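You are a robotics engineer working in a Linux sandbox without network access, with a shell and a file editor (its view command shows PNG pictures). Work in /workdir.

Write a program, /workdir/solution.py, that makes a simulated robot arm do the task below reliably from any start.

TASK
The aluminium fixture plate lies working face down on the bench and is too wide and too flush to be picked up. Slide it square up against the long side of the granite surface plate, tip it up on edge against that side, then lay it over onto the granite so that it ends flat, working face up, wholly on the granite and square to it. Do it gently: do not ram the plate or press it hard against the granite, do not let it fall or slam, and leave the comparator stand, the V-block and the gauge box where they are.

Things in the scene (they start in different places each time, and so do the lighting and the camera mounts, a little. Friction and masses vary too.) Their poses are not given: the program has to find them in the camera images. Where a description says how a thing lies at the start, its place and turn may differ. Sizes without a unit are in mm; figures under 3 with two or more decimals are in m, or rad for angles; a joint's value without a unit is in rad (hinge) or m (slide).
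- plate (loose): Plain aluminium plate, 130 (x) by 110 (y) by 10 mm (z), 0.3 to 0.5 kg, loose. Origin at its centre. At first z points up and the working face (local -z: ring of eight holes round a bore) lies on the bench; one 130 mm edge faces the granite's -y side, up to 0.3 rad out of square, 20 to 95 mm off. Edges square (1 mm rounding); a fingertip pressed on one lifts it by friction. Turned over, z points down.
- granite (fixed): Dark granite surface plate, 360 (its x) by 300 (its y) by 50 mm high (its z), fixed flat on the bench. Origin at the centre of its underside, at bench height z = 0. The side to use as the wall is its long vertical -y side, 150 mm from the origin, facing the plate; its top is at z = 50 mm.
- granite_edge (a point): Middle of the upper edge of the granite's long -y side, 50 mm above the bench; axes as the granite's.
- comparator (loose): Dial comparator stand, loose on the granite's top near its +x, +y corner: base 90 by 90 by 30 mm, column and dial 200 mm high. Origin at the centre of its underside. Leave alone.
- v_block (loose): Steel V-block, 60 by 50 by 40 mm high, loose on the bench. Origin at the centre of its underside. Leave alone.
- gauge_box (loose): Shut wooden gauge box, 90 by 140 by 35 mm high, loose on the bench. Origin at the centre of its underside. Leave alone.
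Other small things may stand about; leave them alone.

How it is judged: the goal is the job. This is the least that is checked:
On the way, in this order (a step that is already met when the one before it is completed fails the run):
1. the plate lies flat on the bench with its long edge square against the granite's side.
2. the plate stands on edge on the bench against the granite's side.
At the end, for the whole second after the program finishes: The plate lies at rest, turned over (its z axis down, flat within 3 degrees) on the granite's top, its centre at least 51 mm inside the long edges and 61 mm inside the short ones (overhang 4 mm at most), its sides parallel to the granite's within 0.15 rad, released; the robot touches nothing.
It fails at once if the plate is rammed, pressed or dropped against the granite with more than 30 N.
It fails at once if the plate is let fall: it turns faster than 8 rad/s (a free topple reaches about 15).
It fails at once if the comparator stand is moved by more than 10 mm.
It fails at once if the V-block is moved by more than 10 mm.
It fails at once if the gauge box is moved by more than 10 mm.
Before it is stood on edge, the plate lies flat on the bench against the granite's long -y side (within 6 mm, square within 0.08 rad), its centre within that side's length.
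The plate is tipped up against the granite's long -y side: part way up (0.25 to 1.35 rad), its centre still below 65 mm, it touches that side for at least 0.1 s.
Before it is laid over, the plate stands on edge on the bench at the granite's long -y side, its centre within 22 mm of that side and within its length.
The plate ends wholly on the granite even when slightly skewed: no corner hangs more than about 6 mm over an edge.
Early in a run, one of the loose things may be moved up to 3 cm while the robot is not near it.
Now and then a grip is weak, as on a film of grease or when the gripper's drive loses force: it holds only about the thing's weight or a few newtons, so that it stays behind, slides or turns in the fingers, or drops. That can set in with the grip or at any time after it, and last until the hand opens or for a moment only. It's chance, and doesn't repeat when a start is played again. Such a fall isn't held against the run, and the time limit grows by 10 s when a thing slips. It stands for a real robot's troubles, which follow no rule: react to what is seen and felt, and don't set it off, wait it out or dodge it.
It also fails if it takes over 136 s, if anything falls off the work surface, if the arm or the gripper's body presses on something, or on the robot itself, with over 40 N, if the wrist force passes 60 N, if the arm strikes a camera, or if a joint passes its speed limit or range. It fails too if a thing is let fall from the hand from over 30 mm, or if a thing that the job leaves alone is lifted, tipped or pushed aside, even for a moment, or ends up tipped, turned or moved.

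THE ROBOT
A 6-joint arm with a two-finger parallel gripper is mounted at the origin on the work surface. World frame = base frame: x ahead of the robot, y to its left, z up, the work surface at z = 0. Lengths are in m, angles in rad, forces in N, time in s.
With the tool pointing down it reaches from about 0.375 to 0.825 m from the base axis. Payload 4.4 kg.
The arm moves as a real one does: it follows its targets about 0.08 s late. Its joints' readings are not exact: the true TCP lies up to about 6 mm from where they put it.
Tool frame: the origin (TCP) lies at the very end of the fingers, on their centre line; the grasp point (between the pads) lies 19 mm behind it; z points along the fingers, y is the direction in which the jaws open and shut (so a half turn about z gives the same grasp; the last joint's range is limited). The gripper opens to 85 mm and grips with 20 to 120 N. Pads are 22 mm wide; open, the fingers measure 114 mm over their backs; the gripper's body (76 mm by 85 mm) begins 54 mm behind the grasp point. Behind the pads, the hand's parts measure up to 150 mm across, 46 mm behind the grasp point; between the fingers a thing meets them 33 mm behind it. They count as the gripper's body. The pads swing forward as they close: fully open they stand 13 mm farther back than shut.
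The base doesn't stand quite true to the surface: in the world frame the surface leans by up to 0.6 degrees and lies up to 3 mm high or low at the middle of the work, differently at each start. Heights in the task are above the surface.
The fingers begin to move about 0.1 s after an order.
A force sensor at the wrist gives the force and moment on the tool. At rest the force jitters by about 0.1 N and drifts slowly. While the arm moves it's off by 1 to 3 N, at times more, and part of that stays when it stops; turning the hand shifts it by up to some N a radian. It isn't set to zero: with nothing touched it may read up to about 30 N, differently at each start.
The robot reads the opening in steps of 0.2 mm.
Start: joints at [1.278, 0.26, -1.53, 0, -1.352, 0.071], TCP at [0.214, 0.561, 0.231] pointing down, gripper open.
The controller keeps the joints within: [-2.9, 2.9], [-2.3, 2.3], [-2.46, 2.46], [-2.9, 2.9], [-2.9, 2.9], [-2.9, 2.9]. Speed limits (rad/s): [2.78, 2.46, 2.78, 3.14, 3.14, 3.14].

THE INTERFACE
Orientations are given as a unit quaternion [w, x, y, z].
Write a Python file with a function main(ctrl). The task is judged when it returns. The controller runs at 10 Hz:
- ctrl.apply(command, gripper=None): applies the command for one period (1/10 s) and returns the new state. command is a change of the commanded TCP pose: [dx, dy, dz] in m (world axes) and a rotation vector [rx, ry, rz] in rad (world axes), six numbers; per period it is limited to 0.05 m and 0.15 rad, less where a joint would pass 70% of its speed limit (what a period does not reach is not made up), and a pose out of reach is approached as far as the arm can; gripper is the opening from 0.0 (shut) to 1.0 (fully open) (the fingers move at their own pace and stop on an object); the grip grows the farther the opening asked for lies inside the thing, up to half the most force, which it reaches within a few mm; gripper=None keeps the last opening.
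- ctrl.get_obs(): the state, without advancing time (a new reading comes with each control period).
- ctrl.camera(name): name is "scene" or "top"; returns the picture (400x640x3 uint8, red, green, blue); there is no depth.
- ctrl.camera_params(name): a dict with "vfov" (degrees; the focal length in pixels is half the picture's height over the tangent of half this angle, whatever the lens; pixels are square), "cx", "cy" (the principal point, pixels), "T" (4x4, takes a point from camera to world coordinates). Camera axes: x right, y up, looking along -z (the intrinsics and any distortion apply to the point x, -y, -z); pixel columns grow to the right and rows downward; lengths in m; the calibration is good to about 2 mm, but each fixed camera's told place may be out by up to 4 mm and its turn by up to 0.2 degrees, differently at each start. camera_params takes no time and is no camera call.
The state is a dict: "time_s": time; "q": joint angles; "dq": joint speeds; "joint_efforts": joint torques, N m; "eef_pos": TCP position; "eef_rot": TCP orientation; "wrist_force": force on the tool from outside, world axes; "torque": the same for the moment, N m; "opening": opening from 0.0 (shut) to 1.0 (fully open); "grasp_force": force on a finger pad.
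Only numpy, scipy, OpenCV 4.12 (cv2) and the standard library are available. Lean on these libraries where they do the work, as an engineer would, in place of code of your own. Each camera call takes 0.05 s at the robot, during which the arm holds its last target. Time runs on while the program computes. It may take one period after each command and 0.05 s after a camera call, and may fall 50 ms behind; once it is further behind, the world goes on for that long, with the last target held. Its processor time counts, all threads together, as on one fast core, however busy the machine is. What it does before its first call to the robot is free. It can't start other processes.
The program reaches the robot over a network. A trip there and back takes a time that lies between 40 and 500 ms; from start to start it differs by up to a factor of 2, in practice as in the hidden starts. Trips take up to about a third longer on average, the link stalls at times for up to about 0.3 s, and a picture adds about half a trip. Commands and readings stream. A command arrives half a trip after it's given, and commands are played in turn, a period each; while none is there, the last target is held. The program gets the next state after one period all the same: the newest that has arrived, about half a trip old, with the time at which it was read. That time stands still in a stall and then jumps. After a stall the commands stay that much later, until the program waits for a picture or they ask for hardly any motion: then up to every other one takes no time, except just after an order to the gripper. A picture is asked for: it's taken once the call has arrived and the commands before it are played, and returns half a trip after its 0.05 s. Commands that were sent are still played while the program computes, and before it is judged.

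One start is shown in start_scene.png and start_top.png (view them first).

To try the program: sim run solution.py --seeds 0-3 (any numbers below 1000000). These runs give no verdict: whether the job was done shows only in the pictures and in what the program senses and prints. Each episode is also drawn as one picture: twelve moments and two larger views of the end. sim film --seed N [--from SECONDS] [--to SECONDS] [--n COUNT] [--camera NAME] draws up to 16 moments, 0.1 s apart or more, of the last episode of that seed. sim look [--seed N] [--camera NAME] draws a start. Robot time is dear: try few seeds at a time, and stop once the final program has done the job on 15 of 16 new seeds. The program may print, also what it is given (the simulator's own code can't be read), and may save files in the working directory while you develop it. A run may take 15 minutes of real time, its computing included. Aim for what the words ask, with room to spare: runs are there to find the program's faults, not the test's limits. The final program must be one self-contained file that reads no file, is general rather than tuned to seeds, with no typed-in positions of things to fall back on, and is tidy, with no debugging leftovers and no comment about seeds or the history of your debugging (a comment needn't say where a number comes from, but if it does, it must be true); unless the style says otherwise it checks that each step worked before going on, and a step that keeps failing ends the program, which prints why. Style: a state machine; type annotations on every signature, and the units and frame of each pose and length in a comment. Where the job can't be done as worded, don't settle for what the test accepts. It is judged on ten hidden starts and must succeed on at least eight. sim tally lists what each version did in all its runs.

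View /workdir/start_scene.png

View /workdir/start_top.png

```bash
cd /workdir; ls -la; sim --help; sim run --help; sim film --help; sim look --help; nproc; python3 -V
```

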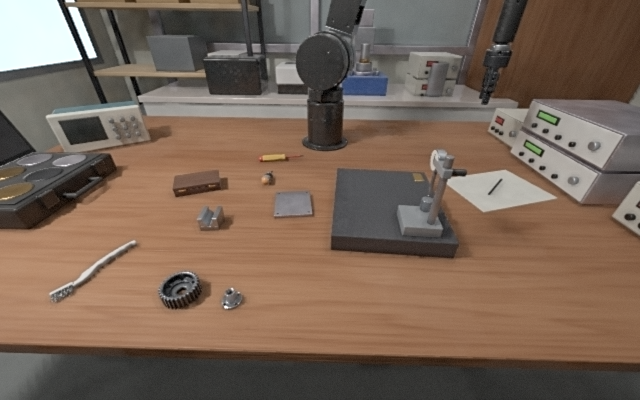

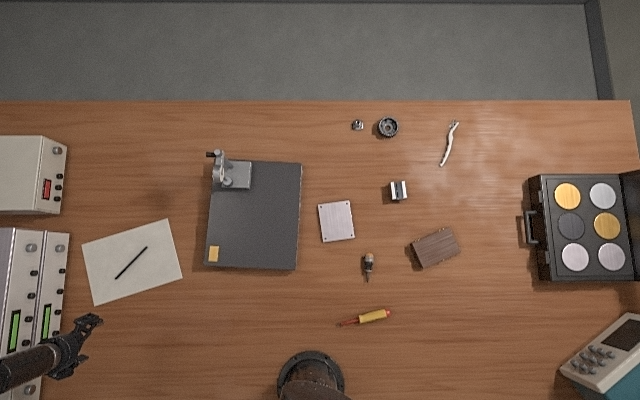

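```text
total 696
drwxr-xr-x  3 agent agent   4096 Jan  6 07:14 .
drwxr-xr-x 23 root  root    4096 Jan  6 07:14 ..
drwxr-xr-x  2 agent agent   4096 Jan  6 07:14 pics
-rw-r--r--  1 agent agent 329580 Jan  1  1970 start_scene.png
-rw-r--r--  1 agent agent 368117 Jan  1  1970 start_top.png
usage: sim [-h] {run,look,film,tally} ...

positional arguments:
  {run,look,film,tally}

options:
  -h, --help            show this help message and exit
usage: sim run [-h] [--seeds SEEDS] [--film] program

positional arguments:
  program

options:
  -h, --help     show this help message and exit
  --seeds SEEDS
  --film
usage: sim film [-h] [--seed SEED] [--from START] [--to STOP] [--n N]
                [--camera CAMERA]

options:
  -h, --help       show this help message and exit
  --seed SEED
  --from START
  --to STOP
  --n N
  --camera CAMERA
usage: sim look [-h] [--seed SEED] [--camera CAMERA]

options:
  -h, --help       show this help message and exit
  --seed SEED
  --camera CAMERA
4
Python 3.13.15
```

```bash
cd /workdir; for s in 0 1 2 3; do sim look --seed $s --camera top; done; sim look --seed 1; ls pics; sim tally; python3 -c "import scipy,numpy,cv2;print(scipy.__version__,numpy.__version__)"; pip list 2>/dev/null
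```

```text
picture: /workdir/pics/look_1.png
picture: /workdir/pics/look_2.png
picture: /workdir/pics/look_3.png
picture: /workdir/pics/look_4.png
picture: /workdir/pics/look_5.png
look_1.png
look_2.png
look_3.png
look_4.png
look_5.png
no runs yet
1.16.1 2.3.5
```

```bash
cd /workdir; python3 -c "
import cv2,numpy as np
I=[cv2.imread(f'pics/look_{i}.png') for i in range(1,6)]
print([i.shape for i in I])
cv2.imwrite('m.png',np.vstack([np.hstack(I[:2]),np.hstack(I[2:4])]))"
```

View /workdir/m.png

View /workdir/pics/look_5.png

```text
[(400, 640, 3), (400, 640, 3), (400, 640, 3), (400, 640, 3), (400, 640, 3)]
```

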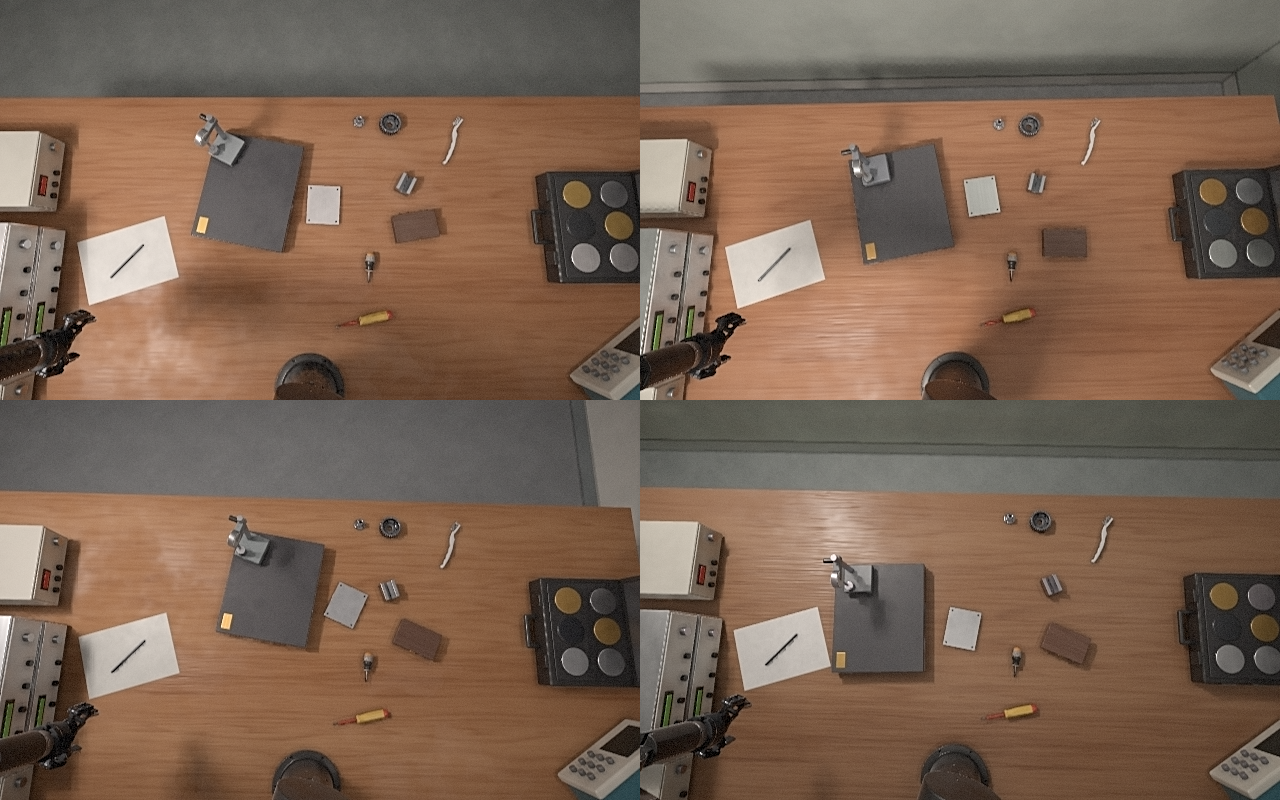

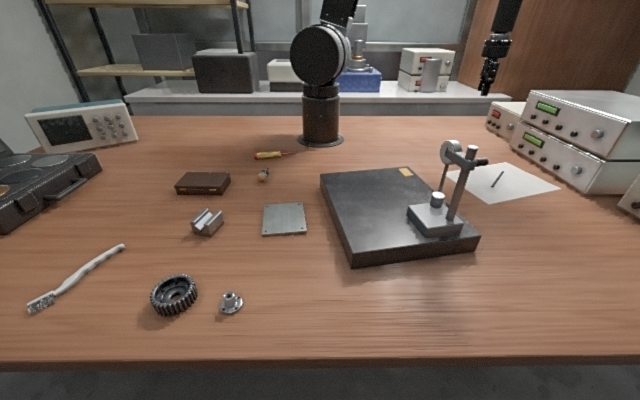

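```bash
mkdir -p /workdir/dev && cd /workdir && cat > dev/grab.py <<'E'
import numpy as np, pickle, time, os, glob
def main(ctrl):
    d={}
    for c in("top","scene"):
        d[c]=ctrl.camera(c); d[c+"_p"]=ctrl.camera_params(c); print(ctrl.get_obs()["time_s"])
    print(d["top_p"],d["scene_p"]); print(ctrl.get_obs())
    n=len(glob.glob("/workdir/dev/g_*.pkl"))
    pickle.dump(d,open(f"/workdir/dev/g_{n}.pkl","wb"))
E
sim run dev/grab.py --seeds 0; ls dev
```

```text
seed 0: ran (2.68 s)
  peaks (forces smoothed over 0.04 s; joint_speed as a share of its limit): {'wrist_N': 0.03, 'joint_speed': 0.0}
  printed:
    0.4833
    1.1667
    {'vfov': 59.24369216330564, 'cx': 317.559671940513, 'cy': 193.9764349917973, 'T': array([[-0.00587628,  0.98352197, -0.1806931 ,  0.40295276],
           [-0.9999761 , -0.00643797, -0.0025222 , -0.03038231],
           [-0.00364394,  0.18067396,  0.98353629,  1.18578578],
           [ 0.        ,  0.        ,  0.        ,  1.        ]])} {'vfov': 73.2502677088614, 'cx': 321.33536726765755, 'cy': 199.6173448619741, 'T': array([[-0.03950334, -0.57789421,  0.81515506,  1.19150851],
           [ 0.99915933, -0.03179355,  0.02588075,  0.00583505],
           [ 0.01096034,  0.81549215,  0.57866434,  0.47599873],
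           [ 0.        ,  0.        ,  0.        ,  1.        ]])}
    {'time_s': 1.1667, 'q': array([ 1.27819814e+00,  2.60510009e-01, -1.53044756e+00,  7.58673511e-05,
           -1.35169924e+00,  7.13008139e-02]), 'dq': array([-0.00152151,  0.0009086 , -0.00067436,  0.00014948,  0.00054096,
            0.00176466]), 'joint_efforts': array([-7.18423072e-02, -8.14423666e+01,  3.59210563e+01, -1.26538873e+00,
           -7.57378661e-02, -9.97519467e-03]), 'eef_pos': array([0.21339187, 0.5604241 , 0.23071967]), 'eef_rot': array([ 3.03461042e-04,  8.23359648e-01,  5.67519697e-01, -4.38626451e-04]), 'wrist_force': array([  7.08142075,  14.03002504, -23.42674595]), 'torque': array([ 0.34223625, -0.43944673, -0.15501043]), 'grasp_force': 0.0, 'opening': 0.9998009367681499}
1 run
g_0.pkl
grab.py
```

```bash
cd /workdir && sed -i '/print(d/d' dev/grab.py && sim run dev/grab.py --seeds 1-7 | grep -v peaks | tr '\n' ' '; python3 -c "
import pickle,cv2,numpy as np,glob
np.set_printoptions(precision=3,suppress=True)
R=[]
for i in range(8):
    d=pickle.load(open(f'dev/g_{i}.pkl','rb'));print(d['top_p']['T'][:3,3],d['top_p']['vfov'],d['scene_p']['T'][:3,3],d['scene_p']['vfov'])
    R.append(cv2.resize(d['top'][100:310,170:480,::-1],None,fx=1.6,fy=1.6,interpolation=cv2.INTER_CUBIC))
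R.append(R[0]*0)
cv2.imwrite('m.png',np.vstack([np.hstack(R[i:i+3]) for i in (0,3,6)]))"
```

View /workdir/m.png

```text
seed 1: ran (2.26 s)   printed:     0.325     0.8333 seed 2: ran (2.71 s)   printed:     0.4833     1.175 seed 3: ran (2.51 s)   printed:     0.4417     1.0333 seed 4: ran (2.29 s)   printed:     0.3417     0.7917 seed 5: ran (2.62 s)   printed:     0.5167     1.1333 seed 6: ran (2.52 s)   printed:     0.375     0.95 seed 7: ran (2.86 s)   printed:     0.6333     1.275 7 run [ 0.403 -0.03   1.186] 59.24369216330564 [1.192 0.006 0.476] 73.2502677088614
[ 0.398 -0.013  1.207] 59.24369216330564 [ 1.197 -0.013  0.432] 73.2502677088614
[ 0.399 -0.016  1.206] 59.24369216330564 [ 1.205 -0.004  0.466] 73.2502677088614
[ 0.395 -0.004  1.208] 59.24369216330564 [1.211 0.01  0.462] 73.2502677088614
[ 0.395 -0.025  1.214] 59.24369216330564 [1.21  0.024 0.459] 73.2502677088614
[ 0.433 -0.03   1.202] 59.24369216330564 [1.196 0.    0.464] 73.2502677088614
[ 0.397 -0.012  1.196] 59.24369216330564 [ 1.197 -0.009  0.459] 73.2502677088614
[ 0.379 -0.032  1.19 ] 59.24369216330564 [ 1.184 -0.014  0.44 ] 73.2502677088614
```

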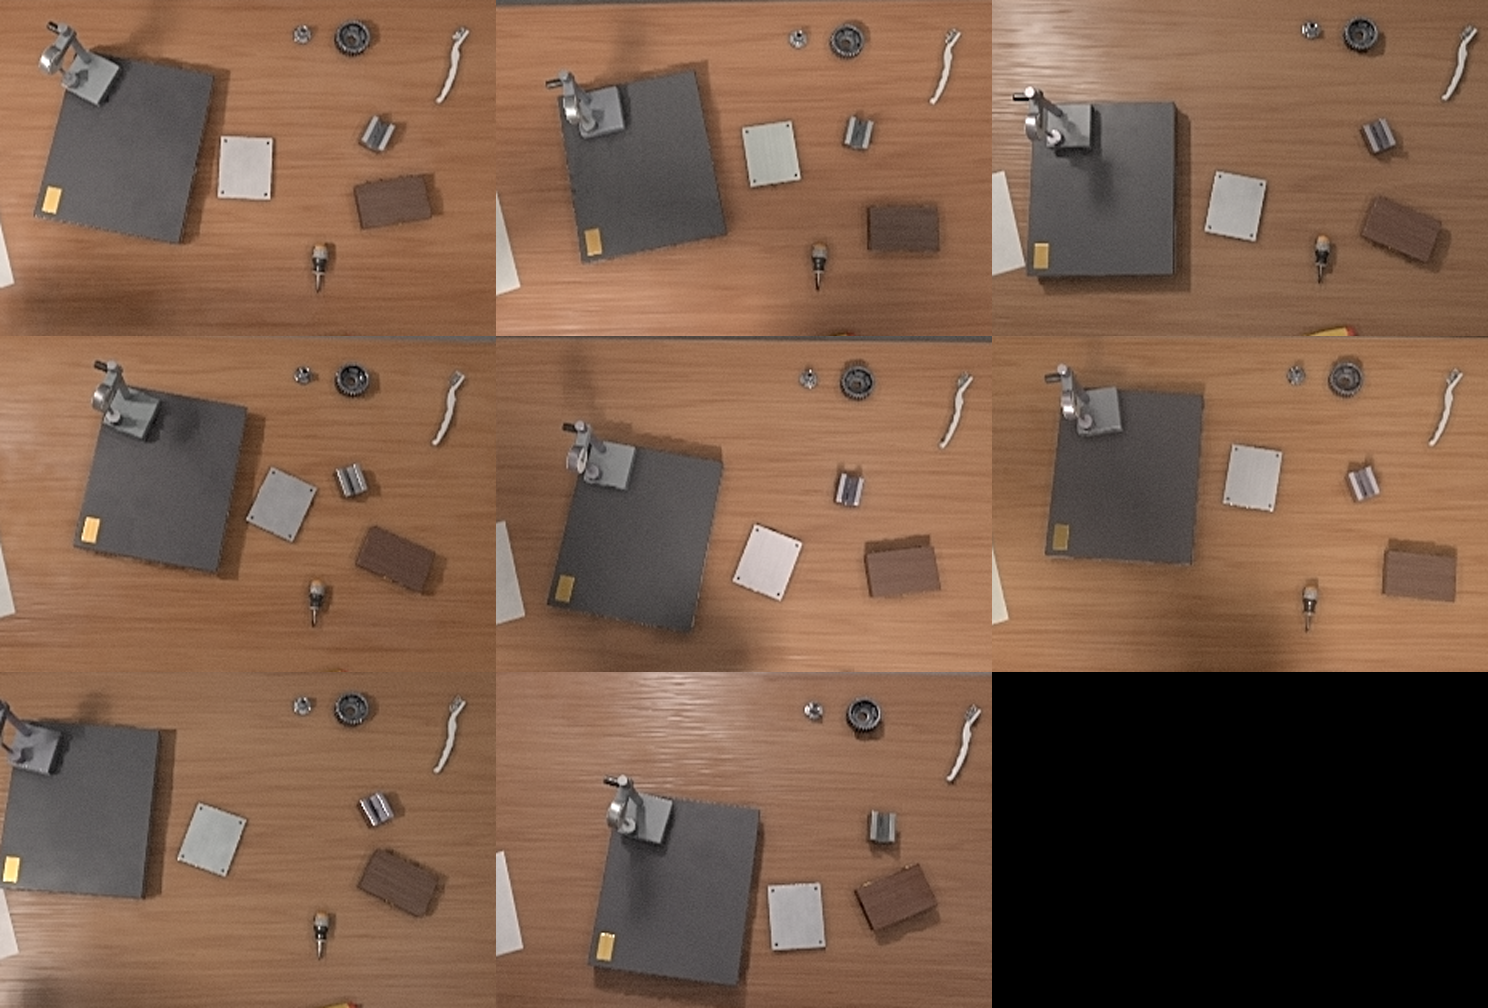

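```bash
cd /workdir && cat > dev/vis.py <<'E'
from __future__ import annotations
from dataclasses import dataclass
from typing import Any, Callable
import cv2
import numpy as np
from scipy.ndimage import map_coordinates
from scipy.optimize import least_squares
from scipy.spatial.transform import Rotation

Array = np.ndarray
PLATE = np.array([0.130, 0.110, 0.010])
GRANITE = np.array([0.360, 0.300, 0.050])

# ---------------------------------------------------------------- vision

@dataclass
class Pose2:
    """A frame lying in the bench's plane: origin xy (m) and yaw (rad), world frame."""
    xy: Array
    yaw: float

    def axes(self) -> Array:
        c, s = np.cos(self.yaw), np.sin(self.yaw)
        return np.array([[c, -s], [s, c]])

    def to_world(self, xy: Array) -> Array:
        return self.xy + np.asarray(xy) @ self.axes().T

    def to_local(self, xy: Array) -> Array:
        return (np.asarray(xy) - self.xy) @ self.axes()


class View:
    """One picture with its camera's calibration."""

    def __init__(self, rgb: Array, params: dict[str, Any]) -> None:
        self.rgb = rgb.astype(np.float32)
        self.cam = np.asarray(params["T"])
        self.focal = rgb.shape[0] / 2 / np.tan(np.radians(params["vfov"]) / 2)
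        self.centre = np.array([params["cx"], params["cy"]])

    def project(self, xy: Array, z: float) -> Array:
        p = (np.concatenate([xy, np.full(xy.shape[:-1] + (1,), z)], -1) - self.cam[:3, 3]) @ self.cam[:3, :3]
        return self.centre + self.focal * p[..., :2] * [1, -1] / -p[..., 2:]

    def sample(self, image: Array, xy: Array, z: float) -> Array:
        px = self.project(xy, z).astype(np.float32)
        return cv2.remap(image, px, None, cv2.INTER_LINEAR, borderMode=cv2.BORDER_REPLICATE)

    def greyness(self) -> Array:
        red, blue = self.rgb[..., 0], self.rgb[..., 2]
        return np.clip(1 - 4 * np.abs(red - blue) / (red + blue + 10), 0, 1)

    def granite_look(self) -> Array:
        return self.greyness() * np.clip((190 - self.rgb[..., 1]) / 50, 0, 1)

    def plate_look(self) -> Array:
        return self.rgb[..., 2] / 100


def search_box(view: View, look: Array, size: Array, z: float, frame: Pose2, half: Array, yaws: Array) -> tuple[Pose2, float]:
    cell, band = 0.004, 2
    best = (frame, -np.inf)
    nx, ny = np.round(size[:2] / 2 / cell).astype(int)
    n = int((np.hypot(*half) + size[0] / 2) / cell) + 2 * band + 2
    grid = np.stack(np.meshgrid(*[np.arange(-n, n + 1) * cell] * 2, indexing="ij"), -1)
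    for yaw in yaws:
        xy = Pose2(frame.xy, frame.yaw + yaw).to_world(grid)
        flat = view.sample(look, xy, z)
        sides = []
        for axis, reach, kernel in ((0, nx, (2 * ny - 3, 3)), (1, ny, (3, 2 * nx - 3))):
            strip = cv2.blur(flat, kernel)
            for sign in (1, -1):
                sides.append(np.roll(strip, -sign * (reach - band), axis) - np.roll(strip, -sign * (reach + band), axis))
        score = (np.min(sides, 0) + np.mean(sides, 0)) / 2
        score[(np.abs(frame.to_local(xy)) > half).any(-1)] = -np.inf
        at = np.unravel_index(np.argmax(score), score.shape)
        if score[at] > best[1]:
            best = (Pose2(xy[at], frame.yaw + yaw), float(score[at]))
    return best


def refine_box(view: View, look: Array, size: Array, base: float, pose: Pose2, low: bool) -> tuple[Pose2, float]:
    offsets = np.arange(-0.009, 0.0091, 0.0005)
    for _ in range(2):
        points, normals, halves = [], [], []
        for axis, sign in ((0, 1), (0, -1), (1, 1), (1, -1)):
            normal, along = sign * np.eye(2)[axis], np.eye(2)[1 - axis]
            span = size[1 - axis] / 2 - 0.012
            edge = normal * size[axis] / 2 + np.arange(-span, span, 0.003)[:, None] * along
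            faces_camera = pose.to_local(view.cam[:2, 3]) @ normal > size[axis] / 2
            z = base if faces_camera and low else base + size[2]
            profile = view.sample(look, pose.to_world(edge[:, None] + offsets[:, None] * normal), z)
            fall = -np.gradient(cv2.GaussianBlur(profile, (0, 0), 3, sigmaY=1), axis=1)
            points.append(pose.to_world(edge + offsets[fall.argmax(1), None] * normal))
            normals.append(np.tile(normal, (len(edge), 1)))
            halves.append(np.full(len(edge), size[axis] / 2))
        points, normals, halves = (np.concatenate(a) for a in (points, normals, halves))
        def misses(p: Array) -> Array:
            return (Pose2(p[:2], p[2]).to_local(points) * normals).sum(1) - halves - p[3]
        fit = least_squares(misses, [*pose.xy, pose.yaw, 0.0], loss="cauchy", f_scale=0.001)
        pose = Pose2(fit.x[:2], float(fit.x[2]))
    if DBG: print("   grow %.1f"%(fit.x[3]*1e3), [round(float(np.median(fit.fun[(normals==n).all(1)]))*1e3,1) for n in ([1,0],[0,1])],end='')
    return pose, float(np.mean(np.abs(fit.fun) < 0.002))
DBG=True
E
cat > dev/tv.py <<'E'
import sys;sys.path.insert(0,'dev')
from vis import *
import pickle,time
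R=[]
for i in range(8):
    d=pickle.load(open(f'dev/g_{i}.pkl','rb'));v=View(d['top'],d['top_p']);t=time.process_time()
    g,s=search_box(v,v.granite_look(),GRANITE,.05,Pose2(np.array([.58,.2]),0),np.array([.2,.2]),np.arange(-.5,.51,.04))
    t1=time.process_time()
    g2,q=refine_box(v,-(v.rgb[...,0]-v.rgb[...,2])/(v.rgb[...,0]+v.rgb[...,2]),GRANITE,0,g,True)
    g3,q3=refine_box(v,-np.log(v.rgb[...,0]+5),GRANITE,0,g,True)
    t2=time.process_time()
    p,sp=search_box(v,v.plate_look(),PLATE,.01,Pose2(g2.to_world([0,-.28]),g2.yaw),np.array([.18,.12]),np.arange(-.7,.71,.07))
    p2,qp=refine_box(v,v.plate_look(),PLATE,0,p,False)
    print();print(i,round(s,2),g2.xy.round(4),round(g2.yaw,4),round(q,2),'|',g3.xy.round(4),round(g3.yaw,4),round(q3,2),'|',round(sp,2),g2.to_local(p2.xy).round(3),round(p2.yaw-g2.yaw,3),round(qp,2),'t',round(t1-t,2),round(t2-t1,2),round(time.process_time()-t2,2))
    vs=View(d['scene'],d['scene_p'])
    for vv,nm in((v,'top'),(vs,'scene')):
        im=cv2.resize(d[nm][...,::-1],None,fx=3,fy=3,interpolation=cv2.INTER_CUBIC)
        for P,S in((g2,GRANITE),(p2,PLATE)):
            c=P.to_world(np.array([[1,1],[1,-1],[-1,-1],[-1,1]])*S[:2]/2)
            cv2.polylines(im,[((vv.project(c,S[2])*3+1)*16).astype(np.int32)],True,(0,255,0),1,cv2.LINE_AA,4)
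        if i<4:R.append(im[360:860,540:1240] if nm=='top' else im[380:880,740:1440])
cv2.imwrite('m.png',np.vstack([np.hstack(R[i:i+2]) for i in (0,2,4)]))
E
python3 dev/tv.py
```

View /workdir/m.png

```text
   grow -2.6 [2.1, -0.4]   grow 1.9 [-0.6, 0.0]   grow 0.3 [0.7, -0.3]
0 0.57 [0.6281 0.1998] -0.1922 0.64 | [0.6286 0.1988] -0.198 0.72 | 0.95 [ 0.003 -0.249] 0.131 1.0 t 0.22 0.03 0.08
   grow -4.1 [-0.6, 1.0]   grow -0.1 [-1.5, 0.5]   grow -0.2 [0.2, -0.3]
1 0.55 [0.59   0.1784] 0.1765 0.74 | [0.5904 0.178 ] 0.1741 0.79 | 0.85 [-0.028 -0.275] -0.049 1.0 t 0.18 0.02 0.06
   grow -3.4 [3.1, -0.4]   grow 0.6 [2.2, -0.6]   grow -0.1 [0.1, -0.0]
2 0.46 [0.5082 0.2594] 0.0459 0.7 | [0.5077 0.2589] 0.0388 0.53 | 0.84 [-0.04  -0.274] -0.215 1.0 t 0.17 0.03 0.06
   grow -3.8 [-0.4, 4.4]   grow 2.5 [0.1, -0.1]   grow -0.2 [-0.2, 0.2]
3 0.51 [0.6347 0.1268] -0.1627 0.7 | [0.633  0.1285] -0.1657 0.7 | 0.64 [-0.007 -0.255] -0.265 1.0 t 0.17 0.03 0.06
   grow -2.2 [0.9, -0.4]   grow -1.9 [2.3, -0.5]   grow 0.1 [0.4, -0.5]
4 0.5 [0.5165 0.1874] -0.1734 0.75 | [0.5202 0.1906] -0.1723 0.68 | 0.98 [-0.008 -0.277] -0.191 1.0 t 0.16 0.03 0.06
   grow -1.0 [0.9, -0.3]   grow -0.9 [0.3, -0.0]   grow 0.2 [0.4, -0.4]
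5 0.48 [0.6399 0.1825] -0.0482 0.61 | [0.6449 0.1864] -0.048 0.82 | 0.8 [ 0.017 -0.262] -0.098 0.98 t 0.18 0.02 0.06
   grow -4.3 [0.4, 0.7]   grow 0.8 [0.2, -0.2]   grow -0.2 [0.2, -0.3]
6 0.56 [0.6422 0.3034] -0.0823 0.77 | [0.6427 0.3021] -0.0871 0.69 | 0.81 [-0.044 -0.279] -0.279 1.0 t 0.2 0.03 0.07
   grow -1.6 [1.6, -0.4]   grow 2.5 [-0.4, 0.0]   grow 0.1 [0.5, -0.5]
7 0.55 [0.4753 0.1066] -0.1042 0.77 | [0.4708 0.1061] -0.1064 0.63 | 0.89 [-0.027 -0.249] 0.192 1.0 t 0.2 0.03 0.07
/workdir/dev/tv.py:9: RuntimeWarning: invalid value encountered in divide
  g2,q=refine_box(v,-(v.rgb[...,0]-v.rgb[...,2])/(v.rgb[...,0]+v.rgb[...,2]),GRANITE,0,g,True)
```

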